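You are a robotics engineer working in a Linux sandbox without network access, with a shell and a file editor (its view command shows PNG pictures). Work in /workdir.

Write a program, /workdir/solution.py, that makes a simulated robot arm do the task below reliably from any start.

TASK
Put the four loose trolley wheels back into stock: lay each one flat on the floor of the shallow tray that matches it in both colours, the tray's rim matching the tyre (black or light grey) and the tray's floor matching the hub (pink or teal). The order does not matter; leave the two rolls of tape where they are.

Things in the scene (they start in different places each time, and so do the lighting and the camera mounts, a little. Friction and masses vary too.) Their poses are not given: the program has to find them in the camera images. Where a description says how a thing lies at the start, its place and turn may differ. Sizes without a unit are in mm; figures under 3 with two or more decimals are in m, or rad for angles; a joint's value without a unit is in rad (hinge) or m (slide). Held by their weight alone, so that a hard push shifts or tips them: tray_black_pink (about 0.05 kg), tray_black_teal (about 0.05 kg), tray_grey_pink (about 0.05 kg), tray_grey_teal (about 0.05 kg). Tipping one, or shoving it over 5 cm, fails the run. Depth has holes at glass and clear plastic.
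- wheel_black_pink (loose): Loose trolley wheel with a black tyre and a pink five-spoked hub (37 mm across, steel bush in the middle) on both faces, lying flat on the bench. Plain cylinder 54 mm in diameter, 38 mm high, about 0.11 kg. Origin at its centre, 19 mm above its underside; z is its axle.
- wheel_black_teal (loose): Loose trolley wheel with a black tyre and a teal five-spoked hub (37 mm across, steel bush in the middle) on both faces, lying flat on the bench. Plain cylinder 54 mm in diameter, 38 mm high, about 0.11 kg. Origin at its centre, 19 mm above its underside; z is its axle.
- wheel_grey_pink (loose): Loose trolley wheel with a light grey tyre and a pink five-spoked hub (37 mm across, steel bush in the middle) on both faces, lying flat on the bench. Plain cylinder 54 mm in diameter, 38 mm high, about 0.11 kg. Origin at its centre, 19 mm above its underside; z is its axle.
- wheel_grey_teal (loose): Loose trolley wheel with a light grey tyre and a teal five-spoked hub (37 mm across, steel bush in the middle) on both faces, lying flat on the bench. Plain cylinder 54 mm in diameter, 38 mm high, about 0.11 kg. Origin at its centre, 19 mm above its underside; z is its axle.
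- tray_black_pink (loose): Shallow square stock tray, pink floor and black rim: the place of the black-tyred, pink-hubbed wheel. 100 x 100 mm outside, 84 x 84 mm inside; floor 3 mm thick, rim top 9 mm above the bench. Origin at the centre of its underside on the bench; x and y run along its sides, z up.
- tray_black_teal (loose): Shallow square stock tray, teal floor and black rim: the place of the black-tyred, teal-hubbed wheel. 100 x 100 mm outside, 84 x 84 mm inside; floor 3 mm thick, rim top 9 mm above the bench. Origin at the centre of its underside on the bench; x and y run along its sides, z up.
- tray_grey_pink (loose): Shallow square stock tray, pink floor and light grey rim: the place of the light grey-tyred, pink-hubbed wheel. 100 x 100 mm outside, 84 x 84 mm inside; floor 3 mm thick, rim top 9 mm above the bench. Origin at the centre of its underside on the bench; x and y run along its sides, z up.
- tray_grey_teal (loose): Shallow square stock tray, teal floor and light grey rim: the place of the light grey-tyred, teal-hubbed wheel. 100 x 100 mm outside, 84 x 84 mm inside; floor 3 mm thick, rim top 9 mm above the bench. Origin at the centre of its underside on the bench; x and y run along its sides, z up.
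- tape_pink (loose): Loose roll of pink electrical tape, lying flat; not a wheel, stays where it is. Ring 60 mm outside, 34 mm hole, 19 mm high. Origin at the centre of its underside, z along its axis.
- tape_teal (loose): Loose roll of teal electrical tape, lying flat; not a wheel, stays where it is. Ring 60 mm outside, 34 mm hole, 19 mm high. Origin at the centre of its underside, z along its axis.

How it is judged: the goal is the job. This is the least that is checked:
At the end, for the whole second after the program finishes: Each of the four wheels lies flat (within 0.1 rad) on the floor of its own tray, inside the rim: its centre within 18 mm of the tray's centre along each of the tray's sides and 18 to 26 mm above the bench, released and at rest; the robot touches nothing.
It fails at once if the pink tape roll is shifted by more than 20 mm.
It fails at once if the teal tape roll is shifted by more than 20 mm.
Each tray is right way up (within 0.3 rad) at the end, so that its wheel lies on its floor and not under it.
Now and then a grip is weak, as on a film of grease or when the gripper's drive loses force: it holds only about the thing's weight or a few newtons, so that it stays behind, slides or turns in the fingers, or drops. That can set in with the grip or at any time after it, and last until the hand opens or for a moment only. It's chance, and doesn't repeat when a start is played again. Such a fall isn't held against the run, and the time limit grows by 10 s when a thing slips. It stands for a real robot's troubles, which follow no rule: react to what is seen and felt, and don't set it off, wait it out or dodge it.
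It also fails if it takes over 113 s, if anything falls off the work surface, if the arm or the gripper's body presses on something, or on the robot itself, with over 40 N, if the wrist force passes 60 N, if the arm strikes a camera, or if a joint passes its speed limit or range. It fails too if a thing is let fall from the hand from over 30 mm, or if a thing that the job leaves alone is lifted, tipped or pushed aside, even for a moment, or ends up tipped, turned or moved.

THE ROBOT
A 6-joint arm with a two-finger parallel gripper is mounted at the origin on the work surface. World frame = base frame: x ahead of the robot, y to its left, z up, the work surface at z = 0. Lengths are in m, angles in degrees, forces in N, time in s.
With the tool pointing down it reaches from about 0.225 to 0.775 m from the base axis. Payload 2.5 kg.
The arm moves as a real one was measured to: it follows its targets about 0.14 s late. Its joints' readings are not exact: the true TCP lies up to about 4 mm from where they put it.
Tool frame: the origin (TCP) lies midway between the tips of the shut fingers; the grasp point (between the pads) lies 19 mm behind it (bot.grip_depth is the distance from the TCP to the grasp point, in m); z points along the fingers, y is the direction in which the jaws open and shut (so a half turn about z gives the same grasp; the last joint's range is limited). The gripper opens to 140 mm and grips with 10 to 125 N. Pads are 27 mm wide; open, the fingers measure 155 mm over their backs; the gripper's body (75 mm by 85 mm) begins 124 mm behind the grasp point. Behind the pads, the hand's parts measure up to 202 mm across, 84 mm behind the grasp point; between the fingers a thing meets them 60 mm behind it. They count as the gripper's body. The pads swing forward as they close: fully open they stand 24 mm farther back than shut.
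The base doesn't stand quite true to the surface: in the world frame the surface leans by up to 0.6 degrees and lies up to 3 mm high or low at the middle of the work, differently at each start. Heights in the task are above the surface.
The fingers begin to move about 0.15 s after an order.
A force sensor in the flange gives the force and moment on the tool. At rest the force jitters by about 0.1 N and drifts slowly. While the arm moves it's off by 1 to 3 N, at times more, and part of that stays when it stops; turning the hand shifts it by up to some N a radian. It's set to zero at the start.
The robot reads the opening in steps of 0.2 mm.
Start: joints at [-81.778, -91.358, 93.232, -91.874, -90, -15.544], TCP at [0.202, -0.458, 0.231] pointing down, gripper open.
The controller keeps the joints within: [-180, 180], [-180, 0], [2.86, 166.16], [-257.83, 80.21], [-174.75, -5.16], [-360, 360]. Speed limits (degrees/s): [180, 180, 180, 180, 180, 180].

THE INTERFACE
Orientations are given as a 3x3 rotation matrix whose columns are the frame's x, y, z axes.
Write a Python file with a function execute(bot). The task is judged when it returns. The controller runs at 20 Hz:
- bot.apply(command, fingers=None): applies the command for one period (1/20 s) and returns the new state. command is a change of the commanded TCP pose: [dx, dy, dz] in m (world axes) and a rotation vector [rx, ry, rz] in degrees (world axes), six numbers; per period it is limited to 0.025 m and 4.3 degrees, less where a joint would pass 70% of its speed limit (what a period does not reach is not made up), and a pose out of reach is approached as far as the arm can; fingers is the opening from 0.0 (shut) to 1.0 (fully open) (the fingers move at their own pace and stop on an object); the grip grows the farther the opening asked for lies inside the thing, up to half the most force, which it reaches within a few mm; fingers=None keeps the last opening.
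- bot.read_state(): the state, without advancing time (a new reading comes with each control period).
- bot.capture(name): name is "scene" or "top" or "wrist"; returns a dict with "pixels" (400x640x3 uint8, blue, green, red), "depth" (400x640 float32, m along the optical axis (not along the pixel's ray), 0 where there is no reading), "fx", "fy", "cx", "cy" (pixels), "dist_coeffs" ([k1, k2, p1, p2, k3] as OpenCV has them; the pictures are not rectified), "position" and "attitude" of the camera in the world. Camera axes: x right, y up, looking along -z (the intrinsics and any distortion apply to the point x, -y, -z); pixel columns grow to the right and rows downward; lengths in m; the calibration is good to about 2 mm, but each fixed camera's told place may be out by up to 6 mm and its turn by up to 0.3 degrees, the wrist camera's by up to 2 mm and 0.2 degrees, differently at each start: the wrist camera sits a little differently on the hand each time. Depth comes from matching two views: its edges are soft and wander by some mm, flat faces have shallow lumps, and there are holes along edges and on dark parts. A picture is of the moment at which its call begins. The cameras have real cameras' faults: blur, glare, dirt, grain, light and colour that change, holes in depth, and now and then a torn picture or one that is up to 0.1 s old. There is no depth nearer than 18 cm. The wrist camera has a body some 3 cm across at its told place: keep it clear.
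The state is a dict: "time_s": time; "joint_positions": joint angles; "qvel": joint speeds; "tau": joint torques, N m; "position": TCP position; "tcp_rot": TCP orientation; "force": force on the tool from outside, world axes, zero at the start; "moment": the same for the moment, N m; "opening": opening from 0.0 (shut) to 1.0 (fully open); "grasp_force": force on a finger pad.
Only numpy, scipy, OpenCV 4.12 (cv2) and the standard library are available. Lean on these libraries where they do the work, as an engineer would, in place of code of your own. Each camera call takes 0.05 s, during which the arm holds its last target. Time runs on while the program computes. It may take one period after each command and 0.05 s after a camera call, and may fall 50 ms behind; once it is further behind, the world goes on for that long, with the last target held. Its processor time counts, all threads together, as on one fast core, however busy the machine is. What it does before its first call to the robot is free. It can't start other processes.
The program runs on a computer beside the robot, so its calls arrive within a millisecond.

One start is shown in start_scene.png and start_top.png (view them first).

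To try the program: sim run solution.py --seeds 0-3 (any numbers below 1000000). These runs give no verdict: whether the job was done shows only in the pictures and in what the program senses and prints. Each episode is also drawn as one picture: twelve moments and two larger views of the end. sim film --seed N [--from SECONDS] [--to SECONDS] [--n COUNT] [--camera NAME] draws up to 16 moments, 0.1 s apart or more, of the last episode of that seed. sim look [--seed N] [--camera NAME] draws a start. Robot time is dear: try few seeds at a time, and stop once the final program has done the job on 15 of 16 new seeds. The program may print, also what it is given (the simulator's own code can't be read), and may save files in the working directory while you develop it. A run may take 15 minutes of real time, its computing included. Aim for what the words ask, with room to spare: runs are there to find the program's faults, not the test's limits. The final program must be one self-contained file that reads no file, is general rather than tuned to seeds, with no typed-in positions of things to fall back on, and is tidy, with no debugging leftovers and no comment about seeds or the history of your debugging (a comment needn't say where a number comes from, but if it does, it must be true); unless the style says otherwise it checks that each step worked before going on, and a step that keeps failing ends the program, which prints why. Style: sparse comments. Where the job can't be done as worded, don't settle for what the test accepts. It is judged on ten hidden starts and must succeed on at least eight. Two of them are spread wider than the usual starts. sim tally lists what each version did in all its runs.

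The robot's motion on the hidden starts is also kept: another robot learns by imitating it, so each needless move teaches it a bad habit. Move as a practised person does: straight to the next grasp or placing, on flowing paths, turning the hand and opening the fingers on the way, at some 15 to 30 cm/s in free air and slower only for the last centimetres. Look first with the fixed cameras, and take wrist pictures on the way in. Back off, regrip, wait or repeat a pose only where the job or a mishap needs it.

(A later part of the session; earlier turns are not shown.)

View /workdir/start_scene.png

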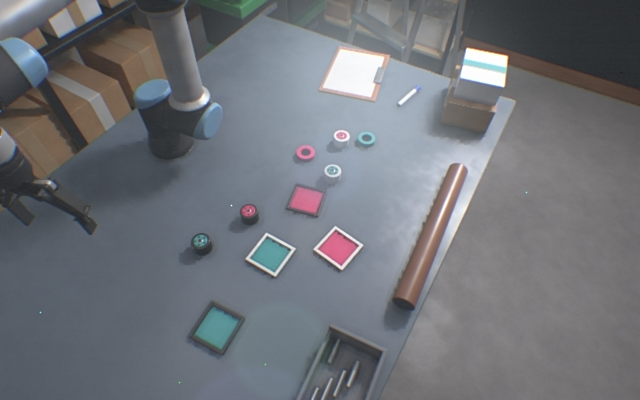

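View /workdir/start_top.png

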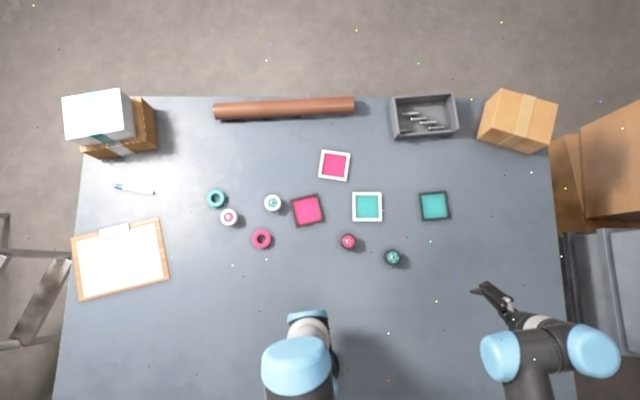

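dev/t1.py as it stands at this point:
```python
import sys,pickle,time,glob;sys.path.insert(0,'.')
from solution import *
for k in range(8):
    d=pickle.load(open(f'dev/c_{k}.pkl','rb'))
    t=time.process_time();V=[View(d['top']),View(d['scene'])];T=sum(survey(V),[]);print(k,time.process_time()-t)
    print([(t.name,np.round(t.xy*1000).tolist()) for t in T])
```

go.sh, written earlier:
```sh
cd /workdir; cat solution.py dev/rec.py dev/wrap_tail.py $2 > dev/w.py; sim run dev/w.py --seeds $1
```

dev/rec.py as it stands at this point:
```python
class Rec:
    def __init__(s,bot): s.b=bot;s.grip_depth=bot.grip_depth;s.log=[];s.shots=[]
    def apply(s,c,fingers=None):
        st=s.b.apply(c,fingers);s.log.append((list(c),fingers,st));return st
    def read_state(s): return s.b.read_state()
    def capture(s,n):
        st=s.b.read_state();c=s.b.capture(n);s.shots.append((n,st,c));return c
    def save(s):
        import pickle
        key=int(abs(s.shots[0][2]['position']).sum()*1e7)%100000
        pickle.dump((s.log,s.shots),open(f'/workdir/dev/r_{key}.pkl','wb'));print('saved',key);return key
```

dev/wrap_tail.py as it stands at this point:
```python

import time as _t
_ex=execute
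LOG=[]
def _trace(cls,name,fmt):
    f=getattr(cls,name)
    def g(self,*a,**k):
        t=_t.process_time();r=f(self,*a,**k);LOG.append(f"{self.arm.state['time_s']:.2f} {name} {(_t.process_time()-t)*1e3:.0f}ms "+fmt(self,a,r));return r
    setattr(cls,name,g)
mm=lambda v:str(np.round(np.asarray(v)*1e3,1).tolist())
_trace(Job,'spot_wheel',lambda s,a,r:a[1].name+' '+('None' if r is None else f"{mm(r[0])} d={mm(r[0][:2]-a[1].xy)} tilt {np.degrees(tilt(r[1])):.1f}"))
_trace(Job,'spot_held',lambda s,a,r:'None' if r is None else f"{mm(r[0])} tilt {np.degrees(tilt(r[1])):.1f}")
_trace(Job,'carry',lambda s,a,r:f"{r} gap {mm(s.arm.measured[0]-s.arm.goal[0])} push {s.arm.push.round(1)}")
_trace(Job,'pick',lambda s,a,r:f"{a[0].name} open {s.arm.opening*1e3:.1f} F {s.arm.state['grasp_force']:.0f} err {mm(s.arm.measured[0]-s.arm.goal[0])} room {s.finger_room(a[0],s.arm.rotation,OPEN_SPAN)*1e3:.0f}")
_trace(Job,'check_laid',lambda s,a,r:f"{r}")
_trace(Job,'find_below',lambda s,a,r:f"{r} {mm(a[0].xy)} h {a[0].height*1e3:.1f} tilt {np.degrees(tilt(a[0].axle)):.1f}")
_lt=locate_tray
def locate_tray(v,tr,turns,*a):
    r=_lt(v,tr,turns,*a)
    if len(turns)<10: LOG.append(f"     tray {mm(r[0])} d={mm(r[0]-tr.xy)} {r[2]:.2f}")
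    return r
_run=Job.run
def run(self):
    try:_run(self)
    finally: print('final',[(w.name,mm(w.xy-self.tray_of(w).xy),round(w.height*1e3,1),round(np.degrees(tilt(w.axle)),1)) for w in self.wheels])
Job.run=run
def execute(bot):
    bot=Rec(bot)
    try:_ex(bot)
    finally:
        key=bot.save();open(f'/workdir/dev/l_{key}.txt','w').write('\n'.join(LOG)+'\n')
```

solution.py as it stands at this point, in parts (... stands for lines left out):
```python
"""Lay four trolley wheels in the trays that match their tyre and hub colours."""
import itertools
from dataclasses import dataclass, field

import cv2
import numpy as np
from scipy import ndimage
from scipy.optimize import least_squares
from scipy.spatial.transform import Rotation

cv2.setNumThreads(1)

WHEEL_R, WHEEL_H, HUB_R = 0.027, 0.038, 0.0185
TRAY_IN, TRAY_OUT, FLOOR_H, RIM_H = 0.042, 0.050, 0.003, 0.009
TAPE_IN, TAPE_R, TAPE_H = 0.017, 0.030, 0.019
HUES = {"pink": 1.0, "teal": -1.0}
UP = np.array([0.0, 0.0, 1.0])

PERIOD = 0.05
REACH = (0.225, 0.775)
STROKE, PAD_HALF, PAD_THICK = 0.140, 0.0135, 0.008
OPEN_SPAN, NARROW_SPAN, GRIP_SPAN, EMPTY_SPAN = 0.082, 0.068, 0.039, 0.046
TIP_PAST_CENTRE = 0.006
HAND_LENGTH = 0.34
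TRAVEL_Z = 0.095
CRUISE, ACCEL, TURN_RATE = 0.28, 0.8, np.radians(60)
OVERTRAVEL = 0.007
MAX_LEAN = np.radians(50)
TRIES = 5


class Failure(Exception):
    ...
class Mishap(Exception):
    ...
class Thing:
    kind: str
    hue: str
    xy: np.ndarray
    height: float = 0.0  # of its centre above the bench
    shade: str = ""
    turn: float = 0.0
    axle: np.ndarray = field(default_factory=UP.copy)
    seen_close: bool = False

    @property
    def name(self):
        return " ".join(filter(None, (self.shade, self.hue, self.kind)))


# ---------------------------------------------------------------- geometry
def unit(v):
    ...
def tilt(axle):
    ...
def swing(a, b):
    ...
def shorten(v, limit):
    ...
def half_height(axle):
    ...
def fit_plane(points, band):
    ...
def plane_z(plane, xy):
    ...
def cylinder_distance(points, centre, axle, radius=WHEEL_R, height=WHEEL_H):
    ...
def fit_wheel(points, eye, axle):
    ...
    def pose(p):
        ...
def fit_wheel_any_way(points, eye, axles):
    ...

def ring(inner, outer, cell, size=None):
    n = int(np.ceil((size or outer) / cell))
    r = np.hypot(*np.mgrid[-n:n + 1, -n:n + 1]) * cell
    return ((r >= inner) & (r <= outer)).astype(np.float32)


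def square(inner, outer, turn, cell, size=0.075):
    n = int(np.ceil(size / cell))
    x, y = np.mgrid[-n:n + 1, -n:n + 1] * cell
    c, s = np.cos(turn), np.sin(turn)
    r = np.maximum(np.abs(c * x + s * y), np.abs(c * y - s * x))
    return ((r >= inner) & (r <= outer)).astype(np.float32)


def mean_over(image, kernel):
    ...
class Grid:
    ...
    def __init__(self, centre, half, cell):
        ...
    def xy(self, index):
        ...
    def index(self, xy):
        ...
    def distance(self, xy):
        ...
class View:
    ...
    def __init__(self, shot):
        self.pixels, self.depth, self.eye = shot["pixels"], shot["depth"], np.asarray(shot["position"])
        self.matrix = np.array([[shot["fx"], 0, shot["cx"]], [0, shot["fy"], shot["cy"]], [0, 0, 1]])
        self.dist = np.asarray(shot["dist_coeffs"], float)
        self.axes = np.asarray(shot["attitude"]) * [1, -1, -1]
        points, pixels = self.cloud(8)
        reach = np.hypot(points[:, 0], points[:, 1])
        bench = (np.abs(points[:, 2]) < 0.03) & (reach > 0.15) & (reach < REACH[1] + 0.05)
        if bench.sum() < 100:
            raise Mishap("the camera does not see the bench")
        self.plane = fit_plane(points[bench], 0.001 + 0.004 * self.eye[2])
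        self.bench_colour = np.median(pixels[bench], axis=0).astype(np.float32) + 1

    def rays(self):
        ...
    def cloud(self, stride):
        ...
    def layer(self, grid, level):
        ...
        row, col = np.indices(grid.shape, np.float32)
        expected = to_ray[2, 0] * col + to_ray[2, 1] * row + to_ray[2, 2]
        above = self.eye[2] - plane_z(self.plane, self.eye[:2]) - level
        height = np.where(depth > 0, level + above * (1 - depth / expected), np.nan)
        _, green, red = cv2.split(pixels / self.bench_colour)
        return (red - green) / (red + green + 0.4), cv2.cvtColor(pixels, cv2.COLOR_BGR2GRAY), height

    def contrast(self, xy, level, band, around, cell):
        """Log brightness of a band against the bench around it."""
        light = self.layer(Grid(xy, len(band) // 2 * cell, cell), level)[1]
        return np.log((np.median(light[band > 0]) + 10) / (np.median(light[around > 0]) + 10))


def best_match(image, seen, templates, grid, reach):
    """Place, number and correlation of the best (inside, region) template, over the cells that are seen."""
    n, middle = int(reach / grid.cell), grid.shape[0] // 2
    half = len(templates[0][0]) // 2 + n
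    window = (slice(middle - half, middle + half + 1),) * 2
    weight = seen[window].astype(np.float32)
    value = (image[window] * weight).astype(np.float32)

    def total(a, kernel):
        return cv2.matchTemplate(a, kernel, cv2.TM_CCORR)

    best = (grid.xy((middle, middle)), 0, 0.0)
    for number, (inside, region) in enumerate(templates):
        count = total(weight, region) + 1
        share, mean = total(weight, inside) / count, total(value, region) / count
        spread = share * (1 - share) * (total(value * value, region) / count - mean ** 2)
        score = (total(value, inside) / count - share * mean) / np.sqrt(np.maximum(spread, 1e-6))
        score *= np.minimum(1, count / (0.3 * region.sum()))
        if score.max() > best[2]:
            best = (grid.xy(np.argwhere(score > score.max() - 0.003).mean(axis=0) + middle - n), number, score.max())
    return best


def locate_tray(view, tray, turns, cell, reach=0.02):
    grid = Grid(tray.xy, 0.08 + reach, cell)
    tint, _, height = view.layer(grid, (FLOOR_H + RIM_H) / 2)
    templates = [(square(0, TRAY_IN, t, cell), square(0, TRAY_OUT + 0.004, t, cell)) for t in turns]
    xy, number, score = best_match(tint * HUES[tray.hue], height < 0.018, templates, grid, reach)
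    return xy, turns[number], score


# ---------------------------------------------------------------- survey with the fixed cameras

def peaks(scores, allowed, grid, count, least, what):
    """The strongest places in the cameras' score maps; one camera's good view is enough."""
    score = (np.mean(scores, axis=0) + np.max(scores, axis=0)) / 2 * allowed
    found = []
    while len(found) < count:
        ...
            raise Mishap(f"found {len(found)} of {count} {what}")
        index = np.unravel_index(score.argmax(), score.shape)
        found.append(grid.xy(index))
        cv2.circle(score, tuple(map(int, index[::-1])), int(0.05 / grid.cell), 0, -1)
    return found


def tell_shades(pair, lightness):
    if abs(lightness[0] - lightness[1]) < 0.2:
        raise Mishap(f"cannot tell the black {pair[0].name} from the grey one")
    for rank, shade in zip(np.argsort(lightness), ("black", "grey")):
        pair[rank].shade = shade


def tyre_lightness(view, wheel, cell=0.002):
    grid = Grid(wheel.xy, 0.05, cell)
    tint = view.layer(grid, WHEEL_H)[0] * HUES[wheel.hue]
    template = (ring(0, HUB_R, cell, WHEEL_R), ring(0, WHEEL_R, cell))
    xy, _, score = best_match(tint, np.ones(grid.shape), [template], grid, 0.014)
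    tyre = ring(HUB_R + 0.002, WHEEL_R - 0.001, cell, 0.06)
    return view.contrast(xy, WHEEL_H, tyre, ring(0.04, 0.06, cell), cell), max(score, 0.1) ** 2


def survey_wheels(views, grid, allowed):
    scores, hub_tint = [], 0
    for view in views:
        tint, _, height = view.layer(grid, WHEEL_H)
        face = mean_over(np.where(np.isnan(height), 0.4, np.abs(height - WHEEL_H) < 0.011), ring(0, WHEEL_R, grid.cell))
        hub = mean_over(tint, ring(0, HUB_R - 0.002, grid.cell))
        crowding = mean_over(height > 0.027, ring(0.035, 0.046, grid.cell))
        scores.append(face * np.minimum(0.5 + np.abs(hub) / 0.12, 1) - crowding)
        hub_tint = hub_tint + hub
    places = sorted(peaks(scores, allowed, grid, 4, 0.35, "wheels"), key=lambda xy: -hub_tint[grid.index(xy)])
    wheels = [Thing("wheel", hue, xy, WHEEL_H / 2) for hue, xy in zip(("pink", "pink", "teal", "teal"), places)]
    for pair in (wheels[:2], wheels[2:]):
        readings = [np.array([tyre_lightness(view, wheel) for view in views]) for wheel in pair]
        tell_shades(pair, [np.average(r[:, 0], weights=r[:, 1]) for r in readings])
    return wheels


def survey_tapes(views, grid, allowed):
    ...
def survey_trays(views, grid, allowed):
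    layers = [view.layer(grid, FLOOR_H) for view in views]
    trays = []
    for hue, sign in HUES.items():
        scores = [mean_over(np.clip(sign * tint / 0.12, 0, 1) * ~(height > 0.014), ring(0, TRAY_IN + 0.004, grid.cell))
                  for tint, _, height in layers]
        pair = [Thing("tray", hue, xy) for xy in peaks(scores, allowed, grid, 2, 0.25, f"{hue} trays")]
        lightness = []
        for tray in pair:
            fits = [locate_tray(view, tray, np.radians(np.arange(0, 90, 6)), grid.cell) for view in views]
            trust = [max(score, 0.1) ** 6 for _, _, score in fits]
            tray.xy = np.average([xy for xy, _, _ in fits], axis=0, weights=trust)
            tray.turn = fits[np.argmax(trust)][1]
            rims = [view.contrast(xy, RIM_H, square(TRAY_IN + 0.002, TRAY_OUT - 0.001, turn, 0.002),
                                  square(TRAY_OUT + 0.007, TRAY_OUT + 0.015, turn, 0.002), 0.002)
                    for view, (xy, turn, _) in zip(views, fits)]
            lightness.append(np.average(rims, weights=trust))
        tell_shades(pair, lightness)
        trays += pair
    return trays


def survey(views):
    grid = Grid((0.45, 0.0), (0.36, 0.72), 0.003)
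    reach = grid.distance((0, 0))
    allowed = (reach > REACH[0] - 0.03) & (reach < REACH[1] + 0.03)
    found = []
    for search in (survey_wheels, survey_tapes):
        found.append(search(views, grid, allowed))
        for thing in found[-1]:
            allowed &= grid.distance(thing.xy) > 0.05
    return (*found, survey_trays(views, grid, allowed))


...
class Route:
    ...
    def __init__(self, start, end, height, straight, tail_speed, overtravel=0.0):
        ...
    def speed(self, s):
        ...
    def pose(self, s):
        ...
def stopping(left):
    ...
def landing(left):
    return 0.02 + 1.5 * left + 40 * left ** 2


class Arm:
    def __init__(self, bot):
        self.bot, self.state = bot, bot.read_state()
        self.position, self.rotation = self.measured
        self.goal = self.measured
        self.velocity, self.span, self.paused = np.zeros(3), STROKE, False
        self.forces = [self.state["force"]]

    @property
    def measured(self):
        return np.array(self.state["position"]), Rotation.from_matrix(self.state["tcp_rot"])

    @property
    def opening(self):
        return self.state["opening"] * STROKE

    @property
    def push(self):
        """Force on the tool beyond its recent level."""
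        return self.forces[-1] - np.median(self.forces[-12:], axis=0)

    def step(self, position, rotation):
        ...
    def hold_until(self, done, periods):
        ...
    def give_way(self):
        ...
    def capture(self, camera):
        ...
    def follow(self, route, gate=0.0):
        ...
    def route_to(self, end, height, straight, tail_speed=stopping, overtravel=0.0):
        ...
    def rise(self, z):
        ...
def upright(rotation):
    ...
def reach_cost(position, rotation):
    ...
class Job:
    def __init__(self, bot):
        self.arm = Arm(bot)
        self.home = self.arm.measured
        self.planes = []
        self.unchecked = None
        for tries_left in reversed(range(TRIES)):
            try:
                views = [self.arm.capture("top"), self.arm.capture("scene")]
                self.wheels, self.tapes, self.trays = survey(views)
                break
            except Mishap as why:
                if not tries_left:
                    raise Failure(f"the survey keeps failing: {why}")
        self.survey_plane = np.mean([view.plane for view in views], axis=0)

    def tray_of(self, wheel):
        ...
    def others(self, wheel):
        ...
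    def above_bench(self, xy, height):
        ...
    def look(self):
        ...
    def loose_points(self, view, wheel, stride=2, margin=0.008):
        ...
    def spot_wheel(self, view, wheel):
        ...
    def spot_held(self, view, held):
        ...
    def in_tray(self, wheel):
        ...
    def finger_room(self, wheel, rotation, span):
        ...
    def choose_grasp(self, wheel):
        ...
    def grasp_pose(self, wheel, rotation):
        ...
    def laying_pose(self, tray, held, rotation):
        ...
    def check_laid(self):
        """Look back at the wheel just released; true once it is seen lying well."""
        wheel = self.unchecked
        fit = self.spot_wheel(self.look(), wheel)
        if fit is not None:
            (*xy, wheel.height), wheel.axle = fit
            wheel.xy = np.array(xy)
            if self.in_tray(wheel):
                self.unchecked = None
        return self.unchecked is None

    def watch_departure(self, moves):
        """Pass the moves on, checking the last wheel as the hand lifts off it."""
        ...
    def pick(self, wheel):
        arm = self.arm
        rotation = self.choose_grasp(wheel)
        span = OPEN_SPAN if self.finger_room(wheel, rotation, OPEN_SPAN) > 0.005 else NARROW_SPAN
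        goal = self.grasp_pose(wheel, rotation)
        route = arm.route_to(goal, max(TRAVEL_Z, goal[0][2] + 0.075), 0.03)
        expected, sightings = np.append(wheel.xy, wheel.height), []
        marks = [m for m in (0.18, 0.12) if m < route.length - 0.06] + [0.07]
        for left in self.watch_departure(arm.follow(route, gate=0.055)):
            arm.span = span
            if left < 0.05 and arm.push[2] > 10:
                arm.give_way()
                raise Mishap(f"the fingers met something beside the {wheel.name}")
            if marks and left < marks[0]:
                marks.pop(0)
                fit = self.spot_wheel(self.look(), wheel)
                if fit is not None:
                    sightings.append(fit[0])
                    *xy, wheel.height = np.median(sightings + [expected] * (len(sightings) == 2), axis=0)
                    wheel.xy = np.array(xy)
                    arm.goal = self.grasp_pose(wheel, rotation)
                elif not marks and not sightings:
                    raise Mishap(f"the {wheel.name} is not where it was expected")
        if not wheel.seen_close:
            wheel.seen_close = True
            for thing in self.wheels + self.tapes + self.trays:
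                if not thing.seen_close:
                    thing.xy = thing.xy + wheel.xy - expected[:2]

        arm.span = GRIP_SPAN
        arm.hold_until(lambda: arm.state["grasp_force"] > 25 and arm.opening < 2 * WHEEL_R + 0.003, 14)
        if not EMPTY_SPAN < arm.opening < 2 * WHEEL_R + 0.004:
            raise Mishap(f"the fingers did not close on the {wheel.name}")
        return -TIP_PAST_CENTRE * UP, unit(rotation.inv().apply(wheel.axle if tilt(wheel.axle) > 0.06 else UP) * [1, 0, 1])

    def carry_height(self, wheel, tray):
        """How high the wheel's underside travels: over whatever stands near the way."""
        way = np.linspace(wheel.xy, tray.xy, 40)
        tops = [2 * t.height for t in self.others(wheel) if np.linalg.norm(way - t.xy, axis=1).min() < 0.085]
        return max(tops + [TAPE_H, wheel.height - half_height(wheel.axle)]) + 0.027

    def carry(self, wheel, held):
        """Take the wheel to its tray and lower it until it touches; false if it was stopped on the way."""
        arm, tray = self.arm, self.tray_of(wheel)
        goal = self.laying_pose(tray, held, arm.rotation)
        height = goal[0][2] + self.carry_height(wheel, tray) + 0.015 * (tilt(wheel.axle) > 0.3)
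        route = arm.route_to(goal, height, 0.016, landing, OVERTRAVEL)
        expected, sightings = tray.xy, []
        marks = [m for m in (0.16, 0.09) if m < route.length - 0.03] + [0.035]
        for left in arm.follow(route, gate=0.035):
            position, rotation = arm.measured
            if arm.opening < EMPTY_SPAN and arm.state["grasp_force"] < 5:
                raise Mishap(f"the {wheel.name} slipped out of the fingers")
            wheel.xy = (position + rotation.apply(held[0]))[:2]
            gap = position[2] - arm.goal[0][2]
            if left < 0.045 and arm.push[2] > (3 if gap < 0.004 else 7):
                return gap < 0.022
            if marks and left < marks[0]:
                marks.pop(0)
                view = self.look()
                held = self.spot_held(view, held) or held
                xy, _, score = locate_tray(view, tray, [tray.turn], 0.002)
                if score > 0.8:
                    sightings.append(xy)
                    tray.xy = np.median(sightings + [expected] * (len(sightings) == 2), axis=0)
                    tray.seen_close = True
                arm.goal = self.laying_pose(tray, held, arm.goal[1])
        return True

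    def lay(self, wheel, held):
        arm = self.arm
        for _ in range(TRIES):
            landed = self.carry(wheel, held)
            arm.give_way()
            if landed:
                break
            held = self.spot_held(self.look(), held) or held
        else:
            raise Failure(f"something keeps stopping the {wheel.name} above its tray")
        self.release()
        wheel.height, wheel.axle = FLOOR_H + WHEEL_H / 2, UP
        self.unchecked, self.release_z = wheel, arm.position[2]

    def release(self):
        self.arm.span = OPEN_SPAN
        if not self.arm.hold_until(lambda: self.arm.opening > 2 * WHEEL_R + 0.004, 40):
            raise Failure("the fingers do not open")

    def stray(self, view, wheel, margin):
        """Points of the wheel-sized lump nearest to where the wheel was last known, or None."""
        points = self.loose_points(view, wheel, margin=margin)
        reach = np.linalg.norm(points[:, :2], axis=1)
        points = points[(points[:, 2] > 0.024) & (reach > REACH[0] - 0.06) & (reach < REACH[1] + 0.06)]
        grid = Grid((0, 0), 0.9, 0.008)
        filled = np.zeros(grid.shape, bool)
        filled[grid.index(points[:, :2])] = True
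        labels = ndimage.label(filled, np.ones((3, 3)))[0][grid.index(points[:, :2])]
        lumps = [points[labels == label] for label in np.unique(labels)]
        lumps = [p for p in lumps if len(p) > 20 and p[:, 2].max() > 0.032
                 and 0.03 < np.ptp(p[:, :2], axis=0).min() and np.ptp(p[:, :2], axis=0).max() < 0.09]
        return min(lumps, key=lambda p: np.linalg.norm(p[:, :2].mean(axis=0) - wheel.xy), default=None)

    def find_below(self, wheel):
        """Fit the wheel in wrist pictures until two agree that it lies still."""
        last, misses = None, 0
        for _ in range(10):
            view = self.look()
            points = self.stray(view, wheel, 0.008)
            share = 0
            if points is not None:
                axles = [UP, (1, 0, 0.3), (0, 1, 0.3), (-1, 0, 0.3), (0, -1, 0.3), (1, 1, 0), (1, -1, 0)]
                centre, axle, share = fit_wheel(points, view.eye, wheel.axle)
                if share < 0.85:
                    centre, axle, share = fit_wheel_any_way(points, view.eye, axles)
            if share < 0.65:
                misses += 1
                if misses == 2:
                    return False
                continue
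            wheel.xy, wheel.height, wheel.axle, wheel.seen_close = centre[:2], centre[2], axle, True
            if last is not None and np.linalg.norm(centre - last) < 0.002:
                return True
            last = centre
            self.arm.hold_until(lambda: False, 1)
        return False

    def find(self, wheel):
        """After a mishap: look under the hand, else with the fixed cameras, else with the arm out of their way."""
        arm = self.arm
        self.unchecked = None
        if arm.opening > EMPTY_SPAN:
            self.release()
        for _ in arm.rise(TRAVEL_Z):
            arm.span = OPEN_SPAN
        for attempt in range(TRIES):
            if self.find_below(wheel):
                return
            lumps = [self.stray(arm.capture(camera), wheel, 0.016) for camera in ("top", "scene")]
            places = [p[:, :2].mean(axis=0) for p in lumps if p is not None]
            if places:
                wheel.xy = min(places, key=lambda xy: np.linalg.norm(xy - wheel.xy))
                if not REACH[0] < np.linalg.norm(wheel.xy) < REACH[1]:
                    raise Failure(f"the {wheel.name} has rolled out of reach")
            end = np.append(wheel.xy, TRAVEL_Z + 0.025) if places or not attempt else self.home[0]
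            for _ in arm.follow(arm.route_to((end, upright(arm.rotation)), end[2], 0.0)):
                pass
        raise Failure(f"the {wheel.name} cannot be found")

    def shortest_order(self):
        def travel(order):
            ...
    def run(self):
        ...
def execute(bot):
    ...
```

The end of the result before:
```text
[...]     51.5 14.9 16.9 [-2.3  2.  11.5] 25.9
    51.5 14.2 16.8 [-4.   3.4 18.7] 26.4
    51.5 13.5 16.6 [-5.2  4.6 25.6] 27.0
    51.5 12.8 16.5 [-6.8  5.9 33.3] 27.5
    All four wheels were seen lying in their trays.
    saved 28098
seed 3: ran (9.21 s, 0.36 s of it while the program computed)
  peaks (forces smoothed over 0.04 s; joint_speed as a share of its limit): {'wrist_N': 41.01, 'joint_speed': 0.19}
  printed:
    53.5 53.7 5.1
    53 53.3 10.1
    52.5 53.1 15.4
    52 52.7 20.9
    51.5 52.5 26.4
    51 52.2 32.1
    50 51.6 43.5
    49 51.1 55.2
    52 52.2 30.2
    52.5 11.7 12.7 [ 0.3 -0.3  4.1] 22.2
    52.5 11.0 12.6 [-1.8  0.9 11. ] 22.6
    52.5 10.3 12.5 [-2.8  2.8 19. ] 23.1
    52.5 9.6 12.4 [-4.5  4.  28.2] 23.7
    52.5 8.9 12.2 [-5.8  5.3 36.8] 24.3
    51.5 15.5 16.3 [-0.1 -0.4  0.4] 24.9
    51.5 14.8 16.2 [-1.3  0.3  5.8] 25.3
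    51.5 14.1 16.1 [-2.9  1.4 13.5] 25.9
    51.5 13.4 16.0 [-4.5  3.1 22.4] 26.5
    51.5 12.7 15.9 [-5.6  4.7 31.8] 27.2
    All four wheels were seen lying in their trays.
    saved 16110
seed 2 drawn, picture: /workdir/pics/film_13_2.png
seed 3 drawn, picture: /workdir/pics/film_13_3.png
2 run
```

```bash
cd /workdir; python3 - <<'E'
s=open('solution.py').read()
a=s.index('def best_match');b=s.index('# ---------------------------------------------------------------- survey')
s=s[:a]+'''def correlate(image, seen, inside, region):
    """Correlation with a shape that is `inside` within `region`, at each shift, over the cells that are seen."""
    weight = seen.astype(np.float32)
    value = np.where(seen, image, 0).astype(np.float32)

    def total(a, kernel):
        return cv2.matchTemplate(a, kernel, cv2.TM_CCORR)

    count = total(weight, region) + 1
    share, mean = total(weight, inside) / count, total(value, region) / count
    spread = share * (1 - share) * (total(value * value, region) / count - mean ** 2)
    score = (total(value, inside) / count - share * mean) / np.sqrt(np.maximum(spread, 1e-5))
    return np.maximum(score, 0) * np.minimum(1, count / (0.25 * region.sum()))


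def summit(score, centre, cell):
    top = np.argwhere(score > score.max() - 0.003).mean(axis=0)
    return centre + (top - len(score) // 2) * cell, score.max()


def locate_tray(view, tray, turn, cell):
    """Centre and score of the best match of the floor's colour and the rim's height."""
    tint, _, height = view.layer(Grid(tray.xy, TRAY_PATCH + 0.02, cell), (FLOOR_H + RIM_H) / 2)
    seen = np.abs(height) < RIM_H + 0.007
    floor = correlate(tint * HUES[tray.hue], seen, square(0, TRAY_IN, turn, cell), square(0, TRAY_OUT + 0.004, turn, cell))
    rim = correlate(height / RIM_H, seen, square(TRAY_IN, TRAY_OUT, turn, cell), square(0.03, TRAY_OUT + 0.01, turn, cell))
    global DBG; DBG=(summit(floor,tray.xy,cell),summit(rim,tray.xy,cell))
    return summit((floor + rim) / 2, tray.xy, cell)


def locate_hub(view, wheel, cell):
    tint = view.layer(Grid(wheel.xy, WHEEL_R + 0.016, cell), WHEEL_H)[0] * HUES[wheel.hue]
    score = correlate(tint, np.isfinite(tint), ring(0, HUB_R, cell, WHEEL_R), ring(0, WHEEL_R, cell))
    return summit(score, wheel.xy, cell)


'''+s[b:]
s=s.replace("def square(inner, outer, turn, cell, size=0.075):\n    n = int(np.ceil(size / cell))","def square(inner, outer, turn, cell):\n    n = int(np.ceil(TRAY_PATCH / cell))")
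s=s.replace("TAPE_IN, TAPE_R, TAPE_H =","TRAY_PATCH = 0.08\nTAPE_IN, TAPE_R, TAPE_H =")
a=s.index('def tyre_lightness');b=s.index('def survey_wheels')
s=s[:a]+'''def settle(thing, views, fits, level, bands):
    """Merge the cameras' (place, score) fits; returns how light the tyre or rim is."""
    trust = [max(score, 0.1) ** 4 for _, score in fits]
    thing.xy = np.average([xy for xy, _ in fits], axis=0, weights=trust)
    return np.average([view.contrast(xy, level, *bands, FINE) for view, (xy, _) in zip(views, fits)], weights=trust)


'''+s[b:]
s=s.replace("TRAY_PATCH = 0.08\n","").replace("UP = np.array([0.0, 0.0, 1.0])\n","UP = np.array([0.0, 0.0, 1.0])\nFINE, COARSE, TRAY_PATCH = 0.002, 0.003, 0.08\n")
s=s.replace('''        readings = [np.array([tyre_lightness(view, wheel) for view in views]) for wheel in pair]
        tell_shades(pair, [np.average(r[:, 0], weights=r[:, 1]) for r in readings])
''','''        tell_shades(pair, [settle(w, views, [locate_hub(view, w, FINE) for view in views], WHEEL_H, bands) for w in pair])
''').replace('''    for pair in (wheels[:2], wheels[2:]):''','''    bands = ring(HUB_R + 0.002, WHEEL_R - 0.001, FINE, 0.06), ring(0.04, 0.06, FINE)
    for pair in (wheels[:2], wheels[2:]):''')
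a=s.index("            fits = [locate_tray(view, tray, np.rad");b=s.index("        tell_shades(pair, lightness)\n        trays")
s=s[:a]+'''            patches = [view.tray_patch(tray, COARSE) for view in views]
            fits = {turn: [locate_tray(patch, tray.xy, turn, COARSE) for patch in patches]
                    for turn in np.radians(np.arange(0, 90, 5))}
            tray.turn = max(fits, key=lambda turn: sum(score for _, score in fits[turn]))
            bands = (square(TRAY_IN + 0.002, TRAY_OUT - 0.001, tray.turn, FINE),
                     square(TRAY_OUT + 0.007, TRAY_OUT + 0.015, tray.turn, FINE))
            lightness.append(settle(tray, views, fits[tray.turn], RIM_H, bands))
'''+s[b:]
s=s.replace('''def locate_tray(view, tray, turn, cell):
    """Centre and score of the best match of the floor's colour and the rim's height."""
    tint, _, height = view.layer(Grid(tray.xy, TRAY_PATCH + 0.02, cell), (FLOOR_H + RIM_H) / 2)
''','''def locate_tray(patch, centre, turn, cell):
    """Centre and score of the best match of the floor's colour and the rim's height."""
    tint, height = patch
''').replace("correlate(tint * HUES[tray.hue], seen,","correlate(tint, seen,").replace("summit(floor,tray.xy,cell),summit(rim,tray.xy,cell)","summit(floor,centre,cell),summit(rim,centre,cell)").replace("summit((floor + rim) / 2, tray.xy, cell)","summit((floor + rim) / 2, centre, cell)")
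s=s.replace('''    def contrast(self''','''    def tray_patch(self, tray, cell):
        tint, _, height = self.layer(Grid(tray.xy, TRAY_PATCH + 0.02, cell), (FLOOR_H + RIM_H) / 2)
        return tint * HUES[tray.hue], height

    def contrast(self''')
s=s.replace("(0.36, 0.72), 0.003)","(0.36, 0.72), COARSE)")
open('solution.py','w').write(s)
E
cat > dev/t3.py <<'E'
import sys,pickle,time;sys.path.insert(0,'.')
import solution as S
from solution import *
mm=lambda v:np.round(v*1e3).astype(int)
for key in sys.argv[1:]:
  log,shots=pickle.load(open(f'dev/r_{key}.pkl','rb'))
  t=time.process_time();W,_,T=survey([View(shots[0][2]),View(shots[1][2])]);print(time.process_time()-t,[(w.name,mm(w.xy)) for w in W])
  for tr in T:
    print(tr.name,mm(tr.xy),np.degrees(tr.turn))
    for n,s,c in shots[2:]:
        v=View(c);t=time.process_time();p=v.tray_patch(tr,FINE);xy,sc=locate_tray(p,tr.xy,tr.turn,FINE);t=time.process_time()-t
        if sc>.3:print(f"   {s['time_s']:.2f} dist {np.linalg.norm(s['position'][:2]-tr.xy):.2f}",mm(xy-tr.xy),f"{sc:.2f}",*[f"| {mm(a-tr.xy)} {b:.2f}" for a,b in S.DBG],f"vis {(abs(p[1])<.016).mean():.2f} {t*1e3:.0f}ms")
E
OMP_NUM_THREADS=1 python3 dev/t3.py 75714 29919
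```

```text
0.7134070959999999 [('black pink wheel', array([ 528, -273])), ('grey pink wheel', array([ 642, -231])), ('grey teal wheel', array([636, 162])), ('black teal wheel', array([508, 488]))]
grey pink tray [ 389 -360] 14.999999999999998
   1.57 dist 0.02 [2 0] 0.85 | [2 0] 0.89 | [2 0] 0.81 vis 0.93 7ms
   1.82 dist 0.08 [ 2 -2] 0.87 | [ 2 -2] 0.92 | [ 2 -2] 0.81 vis 0.88 7ms
   1.97 dist 0.12 [ 3 -2] 0.86 | [ 2 -2] 0.92 | [ 4 -2] 0.81 vis 0.87 7ms
   14.22 dist 0.21 [ 4 -2] 0.67 | [ 4 -4] 0.51 | [ 4 -2] 0.85 vis 0.32 7ms
   15.62 dist 0.19 [ 4 -2] 0.87 | [ 4 -2] 0.91 | [ 5 -2] 0.83 vis 0.37 7ms
   16.12 dist 0.20 [ 4 -2] 0.87 | [ 6 -2] 0.94 | [ 4 -2] 0.83 vis 0.73 7ms
   16.32 dist 0.22 [ 4 -4] 0.85 | [ 4 -4] 0.89 | [ 4 -3] 0.80 vis 0.77 7ms
   16.52 dist 0.25 [ 4 -4] 0.89 | [ 2 -4] 0.96 | [ 4 -4] 0.82 vis 0.63 6ms
   18.17 dist 0.16 [ 2 -2] 0.86 | [ 2 -2] 0.93 | [ 2 -3] 0.80 vis 0.85 6ms
   18.42 dist 0.10 [ 2 -2] 0.88 | [ 2 -2] 0.92 | [ 2 -2] 0.83 vis 0.71 6ms
   18.67 dist 0.03 [ 2 -1] 0.87 | [2 0] 0.95 | [ 2 -2] 0.80 vis 0.67 6ms
   20.07 dist 0.00 [2 0] 0.85 | [ 2 -2] 0.89 | [2 0] 0.82 vis 0.74 6ms
black pink tray [447 120] 0.0
   4.12 dist 0.15 [-8  0] 0.57 | [20  0] 0.49 | [-9 -2] 0.77 vis 0.21 6ms
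   4.37 dist 0.08 [-6 -1] 0.48 | [20 -3] 0.29 | [-6  0] 0.76 vis 0.33 6ms
   4.62 dist 0.02 [-6  1] 0.71 | [-6  4] 0.79 | [-5  0] 0.80 vis 0.62 7ms
   6.02 dist 0.01 [-4  0] 0.81 | [-4 -2] 0.82 | [-4  0] 0.81 vis 0.77 7ms
   6.32 dist 0.03 [-4 -2] 0.85 | [-4 -2] 0.90 | [-4  0] 0.81 vis 0.78 6ms
   6.57 dist 0.10 [-4 -2] 0.89 | [-4 -2] 0.93 | [-4 -2] 0.84 vis 0.73 6ms
   6.72 dist 0.14 [-4 -2] 0.86 | [-6 -2] 0.92 | [-4 -2] 0.81 vis 0.67 6ms
   7.97 dist 0.19 [-6 -4] 0.85 | [-6 -4] 0.92 | [-4 -4] 0.81 vis 0.57 6ms
   8.22 dist 0.19 [-4 -4] 0.86 | [-4 -3] 0.91 | [-4 -4] 0.82 vis 0.76 6ms
   8.47 dist 0.20 [-2 -2] 0.85 | [-4 -2] 0.90 | [-2 -2] 0.81 vis 0.58 6ms
   9.87 dist 0.22 [-2 -2] 0.87 | [-2 -4] 0.92 | [-2 -2] 0.86 vis 0.41 6ms
   10.22 dist 0.25 [-1 -2] 0.85 | [-2 -2] 0.89 | [-1 -2] 0.82 vis 0.40 6ms
   13.72 dist 0.14 [-8  0] 0.51 | [-14   4] 0.33 | [-6  0] 0.77 vis 0.32 6ms
black teal tray [ 401 -166] 0.0
   1.57 dist 0.18 [0 0] 0.48 | [ -3 -14] 0.54 | [1 0] 0.73 vis 0.44 6ms
   1.82 dist 0.16 [ 1 -2] 0.59 | [  0 -12] 0.57 | [ 2 -1] 0.69 vis 0.45 6ms
   1.97 dist 0.15 [0 0] 0.62 | [  2 -12] 0.59 | [0 0] 0.73 vis 0.41 7ms
   4.12 dist 0.16 [ 4 -1] 0.79 | [4 0] 0.88 | [ 5 -2] 0.70 vis 0.80 7ms
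   4.37 dist 0.21 [ 4 -2] 0.82 | [4 0] 0.90 | [ 4 -2] 0.76 vis 0.45 7ms
   13.72 dist 0.15 [ 4 -2] 0.71 | [ 4 -2] 0.75 | [ 4 -2] 0.66 vis 0.69 6ms
   13.97 dist 0.08 [ 4 -1] 0.79 | [ 4 -2] 0.91 | [4 0] 0.68 vis 0.86 7ms
   14.22 dist 0.02 [4 0] 0.77 | [4 0] 0.86 | [4 0] 0.68 vis 0.73 7ms
   15.62 dist 0.00 [4 0] 0.76 | [4 0] 0.85 | [3 0] 0.67 vis 0.73 7ms
   16.12 dist 0.09 [ 2 -1] 0.74 | [ 3 -2] 0.81 | [2 0] 0.68 vis 0.71 8ms
   16.32 dist 0.14 [-2 -2] 0.61 | [-12  -2] 0.65 | [ 0 -2] 0.66 vis 0.57 8ms
   16.52 dist 0.20 [ 1 -2] 0.75 | [-2 -2] 0.85 | [ 3 -2] 0.69 vis 0.37 8ms
   18.17 dist 0.18 [ 4 -2] 0.42 | [9 0] 0.48 | [ 2 -2] 0.42 vis 0.14 8ms
   18.42 dist 0.17 [4 1] 0.56 | [ 12 -10] 0.58 | [3 0] 0.68 vis 0.20 8ms
   20.07 dist 0.20 [2 3] 0.37 | [  2 -20] 0.38 | [1 3] 0.40 vis 0.09 7ms
grey teal tray [559 295] 85.0
   4.62 dist 0.22 [-2  6] 0.61 | [-5 -6] 0.63 | [-2  5] 0.74 vis 0.28 7ms
   6.02 dist 0.20 [-2  7] 0.78 | [-2  9] 0.86 | [-2  4] 0.75 vis 0.28 6ms
   6.32 dist 0.18 [0 2] 0.67 | [-20   4] 0.86 | [0 2] 0.54 vis 0.38 7ms
   6.57 dist 0.15 [-2  3] 0.80 | [-3  5] 0.91 | [-2  2] 0.75 vis 0.41 8ms
   6.72 dist 0.14 [-2  2] 0.69 | [-2  6] 0.71 | [-2  2] 0.76 vis 0.42 7ms
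   7.97 dist 0.14 [-2  4] 0.54 | [ -4 -12] 0.47 | [-2  2] 0.77 vis 0.19 7ms
   8.22 dist 0.09 [-2  2] 0.63 | [-2  2] 0.54 | [-2  2] 0.72 vis 0.32 7ms
   8.47 dist 0.02 [0 2] 0.75 | [0 2] 0.77 | [0 2] 0.73 vis 0.60 7ms
   9.87 dist 0.01 [0 2] 0.80 | [0 2] 0.87 | [0 2] 0.74 vis 0.76 7ms
   10.22 dist 0.05 [0 2] 0.81 | [0 2] 0.88 | [0 2] 0.74 vis 0.87 7ms
   10.42 dist 0.10 [2 2] 0.82 | [2 2] 0.88 | [1 2] 0.75 vis 0.76 7ms
   10.62 dist 0.16 [2 2] 0.81 | [2 2] 0.88 | [2 2] 0.74 vis 0.49 7ms
0.6557154980000002 [('black pink wheel', array([701,  48])), ('grey pink wheel', array([ 597, -253])), ('grey teal wheel', array([ 414, -283])), ('black teal wheel', array([ 558, -355]))]
black pink tray [485 142] 0.0
   4.42 dist 0.05 [ 4 -2] 0.76 | [ 6 -2] 0.90 | [ 4 -2] 0.64 vis 0.75 7ms
   4.67 dist 0.07 [ 6 -2] 0.78 | [ 6 -2] 0.91 | [ 6 -2] 0.65 vis 0.79 7ms
   4.92 dist 0.13 [ 8 -2] 0.79 | [ 8 -2] 0.93 | [ 8 -3] 0.66 vis 0.64 7ms
   6.32 dist 0.15 [10 -4] 0.79 | [10 -4] 0.92 | [10 -3] 0.66 vis 0.48 8ms
   7.22 dist 0.10 [ 4 -6] 0.78 | [ 4 -6] 0.92 | [ 4 -6] 0.65 vis 0.75 8ms
   7.47 dist 0.16 [ 0 -4] 0.73 | [ 1 -4] 0.85 | [ 0 -4] 0.62 vis 0.54 7ms
   7.62 dist 0.19 [-1 -4] 0.79 | [-3 -2] 0.88 | [ 0 -4] 0.71 vis 0.36 8ms
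   9.17 dist 0.16 [ 1 -4] 0.79 | [ 2 -4] 0.87 | [ 0 -4] 0.71 vis 0.35 8ms
   9.42 dist 0.10 [ 6 -5] 0.71 | [ 7 -6] 0.86 | [ 6 -5] 0.56 vis 0.54 8ms
   9.67 dist 0.04 [ 2 -2] 0.78 | [ 3 -3] 0.90 | [ 2 -2] 0.67 vis 0.59 8ms
   11.07 dist 0.01 [ 5 -2] 0.75 | [ 6 -3] 0.88 | [ 4 -2] 0.62 vis 0.71 8ms
   20.52 dist 0.17 [ 3 -2] 0.32 | [  3 -15] 0.44 | [-8 -2] 0.26 vis 0.17 7ms
grey pink tray [ 512 -471] 85.0
   1.32 dist 0.22 [ 6 -4] 0.89 | [ 7 -4] 0.95 | [ 6 -4] 0.83 vis 0.53 7ms
   1.52 dist 0.21 [ 6 -4] 0.89 | [ 8 -4] 0.96 | [ 6 -4] 0.84 vis 0.42 7ms
   1.72 dist 0.20 [ 6 -4] 0.56 | [2 4] 0.52 | [ 6 -4] 0.68 vis 0.31 7ms
   14.07 dist 0.15 [ 6 -8] 0.89 | [ 6 -8] 0.95 | [ 6 -8] 0.83 vis 0.83 7ms
   14.32 dist 0.08 [ 4 -6] 0.88 | [ 4 -8] 0.96 | [ 4 -6] 0.82 vis 0.85 7ms
   14.62 dist 0.01 [ 4 -6] 0.88 | [ 4 -6] 0.96 | [ 4 -6] 0.81 vis 0.67 7ms
   16.02 dist 0.01 [ 4 -6] 0.85 | [ 4 -6] 0.92 | [ 4 -6] 0.78 vis 0.69 7ms
   16.37 dist 0.03 [ 4 -6] 0.87 | [ 4 -6] 0.93 | [ 4 -6] 0.82 vis 0.81 7ms
   16.52 dist 0.07 [ 4 -6] 0.86 | [ 4 -6] 0.92 | [ 4 -6] 0.79 vis 0.83 7ms
black teal tray [446 -23] 14.999999999999998
   1.32 dist 0.36 [-2 -4] 0.38 | [ -2 -15] 0.44 | [-2 -4] 0.39 vis 0.11 7ms
   1.52 dist 0.32 [ 0 -2] 0.46 | [ -8 -17] 0.54 | [ 0 -2] 0.40 vis 0.08 7ms
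   1.72 dist 0.29 [-2 -2] 0.34 | [  9 -13] 0.39 | [-5 -3] 0.35 vis 0.06 7ms
   4.42 dist 0.15 [ 8 -4] 0.89 | [ 8 -2] 0.97 | [ 8 -4] 0.83 vis 0.55 7ms
   7.22 dist 0.23 [ 6 -6] 0.88 | [ 8 -8] 0.94 | [ 6 -6] 0.83 vis 0.68 7ms
   7.47 dist 0.23 [ 6 -7] 0.86 | [ 5 -8] 0.93 | [ 6 -6] 0.81 vis 0.75 6ms
   7.62 dist 0.25 [ 5 -7] 0.86 | [ 4 -8] 0.93 | [ 6 -6] 0.81 vis 0.68 6ms
   9.17 dist 0.22 [ 6 -6] 0.86 | [ 4 -8] 0.91 | [ 6 -6] 0.82 vis 0.72 6ms
   9.42 dist 0.18 [ 6 -6] 0.88 | [ 4 -6] 0.94 | [ 6 -6] 0.83 vis 0.80 6ms
   9.67 dist 0.17 [ 6 -4] 0.89 | [ 6 -6] 0.96 | [ 6 -4] 0.82 vis 0.70 7ms
   11.07 dist 0.17 [ 6 -4] 0.89 | [ 6 -6] 0.96 | [ 6 -4] 0.83 vis 0.58 7ms
   12.12 dist 0.13 [ 2 -4] 0.85 | [ 2 -4] 0.92 | [ 2 -4] 0.78 vis 0.51 6ms
   12.32 dist 0.17 [ 2 -5] 0.84 | [ 2 -2] 0.91 | [ 2 -6] 0.79 vis 0.30 6ms
   18.47 dist 0.16 [ 2 -4] 0.79 | [ 2 -6] 0.85 | [ 2 -4] 0.77 vis 0.20 6ms
   18.72 dist 0.09 [ 4 -4] 0.72 | [19 -8] 0.74 | [ 2 -4] 0.75 vis 0.28 6ms
   18.97 dist 0.03 [ 4 -4] 0.84 | [ 4 -4] 0.91 | [ 4 -4] 0.77 vis 0.57 7ms
   20.52 dist 0.01 [ 4 -4] 0.87 | [ 4 -4] 0.92 | [ 4 -4] 0.82 vis 0.71 7ms
grey teal tray [441 292] 80.0
   4.42 dist 0.16 [ 4 -2] 0.69 | [ 4 -2] 0.66 | [ 4 -2] 0.72 vis 0.19 7ms
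   4.67 dist 0.09 [ 6 -3] 0.82 | [ 7 -3] 0.92 | [ 6 -4] 0.73 vis 0.32 6ms
   4.92 dist 0.03 [ 6 -4] 0.84 | [ 6 -2] 0.90 | [ 6 -4] 0.79 vis 0.56 6ms
   6.32 dist 0.01 [ 6 -4] 0.83 | [ 6 -3] 0.87 | [ 6 -4] 0.78 vis 0.71 6ms
   7.22 dist 0.20 [ 6 -6] 0.53 | [-2 -2] 0.52 | [ 4 -6] 0.74 vis 0.21 6ms
   9.67 dist 0.18 [ 4 -5] 0.30 | [ 2 -8] 0.22 | [ 5 -6] 0.45 vis 0.17 6ms
   11.07 dist 0.16 [ 4 -4] 0.40 | [  1 -16] 0.34 | [ 5 -4] 0.55 vis 0.18 7ms
```

```bash
cd /workdir; python3 - <<'E'
s=open('solution.py').read()
def rep(a,b):
    global s
    assert s.count(a)==1,(s.count(a),a)
    s=s.replace(a,b)
def between(a,b,new):
    global s
    i=s.index(a);j=s.index(b,i);s=s[:i]+new+s[j:]
between('def locate_tray','def locate_hub','''def match_floor(tint, height, turn, cell):
    return correlate(tint, ~(height > RIM_H + 0.007), square(0, TRAY_IN, turn, cell), square(0, TRAY_OUT + 0.004, turn, cell))


def locate_tray(view, tray):
    """Centre and score from close by, where the rim's height shows even if glare hides the colour."""
    tint, height = view.tray_patch(tray, FINE)
    seen = np.abs(height) < RIM_H + 0.007
    rim = correlate(height / RIM_H, seen, square(TRAY_IN, TRAY_OUT, tray.turn, FINE),
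                    square(0.03, TRAY_OUT + 0.01, tray.turn, FINE))
    return summit(0.65 * rim + 0.35 * match_floor(tint, np.where(seen, height, np.inf), tray.turn, FINE), tray.xy, FINE)


''')
rep('''def match_floor(tint, height, turn, cell):
    return correlate(tint, ~(height > RIM_H + 0.007), square''','''def match_floor(tint, seen, turn, cell):
    return correlate(tint, seen, square''')
rep("np.where(seen, height, np.inf), tray.turn","seen, tray.turn")
rep('''    tint, height = view.tray_patch(tray, FINE)
    seen = np.abs(height) < RIM_H + 0.007
''','''    tint, height, seen = view.tray_patch(tray, FINE)
''')
rep("return tint * HUES[tray.hue], height\n","return tint * HUES[tray.hue], height, np.abs(height) < RIM_H + 0.008\n")
rep('''[locate_tray(patch, tray.xy, turn, COARSE) for patch in patches]
                    for turn in np.radians(np.arange(0, 90, 5))}''','''[summit(match_floor(tint, seen, turn, COARSE), tray.xy, COARSE) for tint, _, seen in patches]
                    for turn in np.radians(np.arange(0, 90, 5))}''')
rep("def square(","@functools.cache\ndef square(")
rep("import itertools","import functools\nimport itertools")
rep("    seen_close: bool = False\n","")
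rep('''        if bench.sum() < 100:
            raise Mishap("the camera does not see the bench")
        self.plane = fit_plane(points[bench], 0.001 + 0.004 * self.eye[2])
        self.bench_colour = np.median(pixels[bench], axis=0).astype(np.float32) + 1
''','''        self.plane, self.bench_colour = np.zeros(3), np.full(3, 128, np.float32)
        if bench.sum() > 100:
            self.plane = fit_plane(points[bench], 0.001 + 0.004 * self.eye[2])
            self.bench_colour = np.median(pixels[bench], axis=0).astype(np.float32) + 1
''')
rep("OPEN_SPAN, NARROW_SPAN, GRIP_SPAN, EMPTY_SPAN = 0.082, 0.068, 0.039, 0.046\n",'''OPEN_SPAN, NARROW_SPAN = 0.082, 0.068
GRIP_SPAN = 0.0525  # a light grip: a wheel that lands early slides in the fingers instead of loading the wrist
FIRM_FORCE = 8.0
''')
rep("CRUISE, ACCEL, TURN_RATE = 0.28","CRUISE, ACCEL, TURN_RATE = 0.26")
rep("return 0.02 + 1.5 * left + 40 * left ** 2","return 0.012 + 2.6 * left + 30 * left ** 2")
rep('''    @property
    def push(self):''','''    @property
    def empty(self):
        return self.state["grasp_force"] < 0.5 and self.opening < GRIP_SPAN + 0.0005

    @property
    def push(self):''')
between("        if not wheel.seen_close:","        return -TIP_PAST",'''        self.grip(wheel)
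''')
rep("            arm.span = span\n","            arm.span = span if left > 0.002 else GRIP_SPAN\n")
rep("    def carry_height",'''    def grip(self, wheel):
        arm = self.arm
        for _ in range(TRIES):
            arm.span = GRIP_SPAN
            arm.hold_until(lambda: arm.state["grasp_force"] > FIRM_FORCE or arm.empty, 12)
            if arm.empty or arm.opening > 2 * WHEEL_R + 0.003:
                raise Mishap(f"the fingers did not close on the {wheel.name}")
            if arm.state["grasp_force"] > FIRM_FORCE:
                return
            print(f"{arm.state['time_s']:.1f} s: the grip on the {wheel.name} feels weak")
            self.release(NARROW_SPAN)
        raise Failure(f"the grip on the {wheel.name} stays weak")

    def carry_height''')
rep('''if arm.opening < EMPTY_SPAN and arm.state["grasp_force"] < 5:''',"if arm.empty:")
rep('''                xy, _, score = locate_tray(view, tray, [tray.turn], 0.002)
                if score > 0.8:''','''                xy, score = locate_tray(view, tray)
                if score > 0.55:''')
rep("                    tray.seen_close = True\n","")
rep("        self.release()\n        wheel.height","        self.release(OPEN_SPAN)\n        wheel.height")
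rep("    def release(self):\n        self.arm.span = OPEN_SPAN","    def release(self, span):\n        self.arm.span = span")
rep("wheel.xy, wheel.height, wheel.axle, wheel.seen_close = centre[:2], centre[2], axle, True","wheel.xy, wheel.height, wheel.axle = centre[:2], centre[2], axle")
rep('''        self.unchecked = None
        if arm.opening > EMPTY_SPAN:
            self.release()
        for _ in arm.rise(TRAVEL_Z):
            arm.span = OPEN_SPAN
''','''        self.unchecked, arm.span = None, OPEN_SPAN
        for _ in arm.rise(TRAVEL_Z):
            pass
''')
between("        labels = ndimage.label(filled","        return min(lumps",'''        regions = ndimage.label(filled, np.ones((3, 3)))[0]
        area = np.bincount(regions.ravel()) * grid.cell ** 2
        labels = regions[grid.index(points[:, :2])]
        lumps = [points[labels == label] for label in np.unique(labels) if area[label] > 0.001]
        lumps = [p for p in lumps if p[:, 2].max() > 0.032 and np.ptp(p[:, :2], axis=0).max() < 0.09]
''')
open('solution.py','w').write(s)
s=open('dev/wrap_tail.py').read()
between("def locate_tray","_run=",'''def locate_tray(v,tr):
    r=_lt(v,tr);LOG.append(f"     tray {mm(r[0])} d={mm(r[0]-tr.xy)} {r[1]:.2f}")
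    return r
''')
rep("round(w.height*1e3,1),round(np.degrees(tilt(w.axle)),1)","f'{w.height*1e3:.1f} {np.degrees(tilt(w.axle)):.1f}'")
open('dev/wrap_tail.py','w').write(s)
E
rm dev/l_*; OMP_NUM_THREADS=1 python3 dev/t1.py | grep -v '^\[' ; bash dev/go.sh 2-7
```

```text
0 0.45354305500000003
1 0.42200401899999995
2 0.377266605
3 0.3774314849999998
4 0.3855072019999999
5 0.39550267800000016
6 0.43565983100000016
7 0.38964804
seed 2: ran (21.4 s, 0.4 s of it while the program computed)
  peaks (forces smoothed over 0.04 s; joint_speed as a share of its limit): {'wrist_N': 13.59, 'joint_speed': 0.24}
  printed:
    final [('black pink wheel', '[-0.2, -0.8]', '22.2 0.5'), ('grey pink wheel', '[-1.1, -0.5]', '22.2 0.4'), ('grey teal wheel', '[-0.4, -0.3]', '22.1 0.3'), ('black teal wheel', '[-0.1, -0.2]', '22.2 0.0')]
    All four wheels were seen lying in their trays.
    saved 28098
seed 3: ran (20.72 s, 0.47 s of it while the program computed)
  peaks (forces smoothed over 0.04 s; joint_speed as a share of its limit): {'wrist_N': 16.89, 'joint_speed': 0.24}
  printed:
    final [('black pink wheel', '[0.4, 0.2]', '22.1 0.5'), ('grey pink wheel', '[0.3, -0.3]', '22.2 0.2'), ('grey teal wheel', '[-0.6, -0.3]', '22.4 0.3'), ('black teal wheel', '[-0.6, 0.1]', '22.3 0.4')]
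    All four wheels were seen lying in their trays.
    saved 16110
seed 4: ran (20.61 s, 0.31 s of it while the program computed)
  peaks (forces smoothed over 0.04 s; joint_speed as a share of its limit): {'wrist_N': 14.29, 'joint_speed': 0.26}
  printed:
    final [('black pink wheel', '[0.7, 0.4]', '22.2 0.4'), ('grey pink wheel', '[0.6, -0.0]', '22.1 0.5'), ('grey teal wheel', '[0.2, -0.1]', '22.1 0.3'), ('black teal wheel', '[-0.6, -0.4]', '22.2 0.4')]
    All four wheels were seen lying in their trays.
    saved 76956
seed 5: ran (25.4 s, 0.45 s of it while the program computed)
  peaks (forces smoothed over 0.04 s; joint_speed as a share of its limit): {'wrist_N': 14.35, 'joint_speed': 0.22}
  printed:
    8.3 s: the grey teal wheel slipped out of the fingers
    10.2 s: the grey teal wheel slipped out of the fingers
    final [('black pink wheel', '[-0.3, -0.3]', '22.2 0.2'), ('grey pink wheel', '[0.0, -0.3]', '22.1 1.0'), ('grey teal wheel', '[-0.2, -0.5]', '22.1 0.6'), ('black teal wheel', '[-0.6, -0.5]', '22.3 0.7')]
    All four wheels were seen lying in their trays.
    saved 25052
seed 6: ran (22.2 s, 0.4 s of it while the program computed)
  peaks (forces smoothed over 0.04 s; joint_speed as a share of its limit): {'wrist_N': 13.65, 'joint_speed': 0.17}
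  printed:
    final [('black pink wheel', '[0.0, 0.2]', '22.2 0.6'), ('grey pink wheel', '[-0.3, 0.1]', '22.3 0.2'), ('grey teal wheel', '[-0.3, -0.1]', '22.4 0.3'), ('black teal wheel', '[-0.1, 0.0]', '22.2 0.3')]
    All four wheels were seen lying in their trays.
    saved 307
seed 7: ran (28.14 s, 0.49 s of it while the program computed)
  peaks (forces smoothed over 0.04 s; joint_speed as a share of its limit): {'wrist_N': 15.88, 'joint_speed': 0.28}
  printed:
    9.9 s: the grey teal wheel slipped out of the fingers
    final [('black pink wheel', '[0.9, 0.2]', '22.3 0.2'), ('grey pink wheel', '[1.1, 0.5]', '22.3 0.6'), ('grey teal wheel', '[1.7, 0.3]', '22.4 0.4'), ('black teal wheel', '[0.8, 0.0]', '22.4 0.1')]
    All four wheels were seen lying in their trays.
    saved 57460
seed 2 drawn, picture: /workdir/pics/film_19_2.png
seed 3 drawn, picture: /workdir/pics/film_19_3.png
seed 4 drawn, picture: /workdir/pics/film_19_4.png
seed 5 drawn, picture: /workdir/pics/film_19_5.png
seed 6 drawn, picture: /workdir/pics/film_19_6.png
seed 7 drawn, picture: /workdir/pics/film_19_7.png
6 run
```

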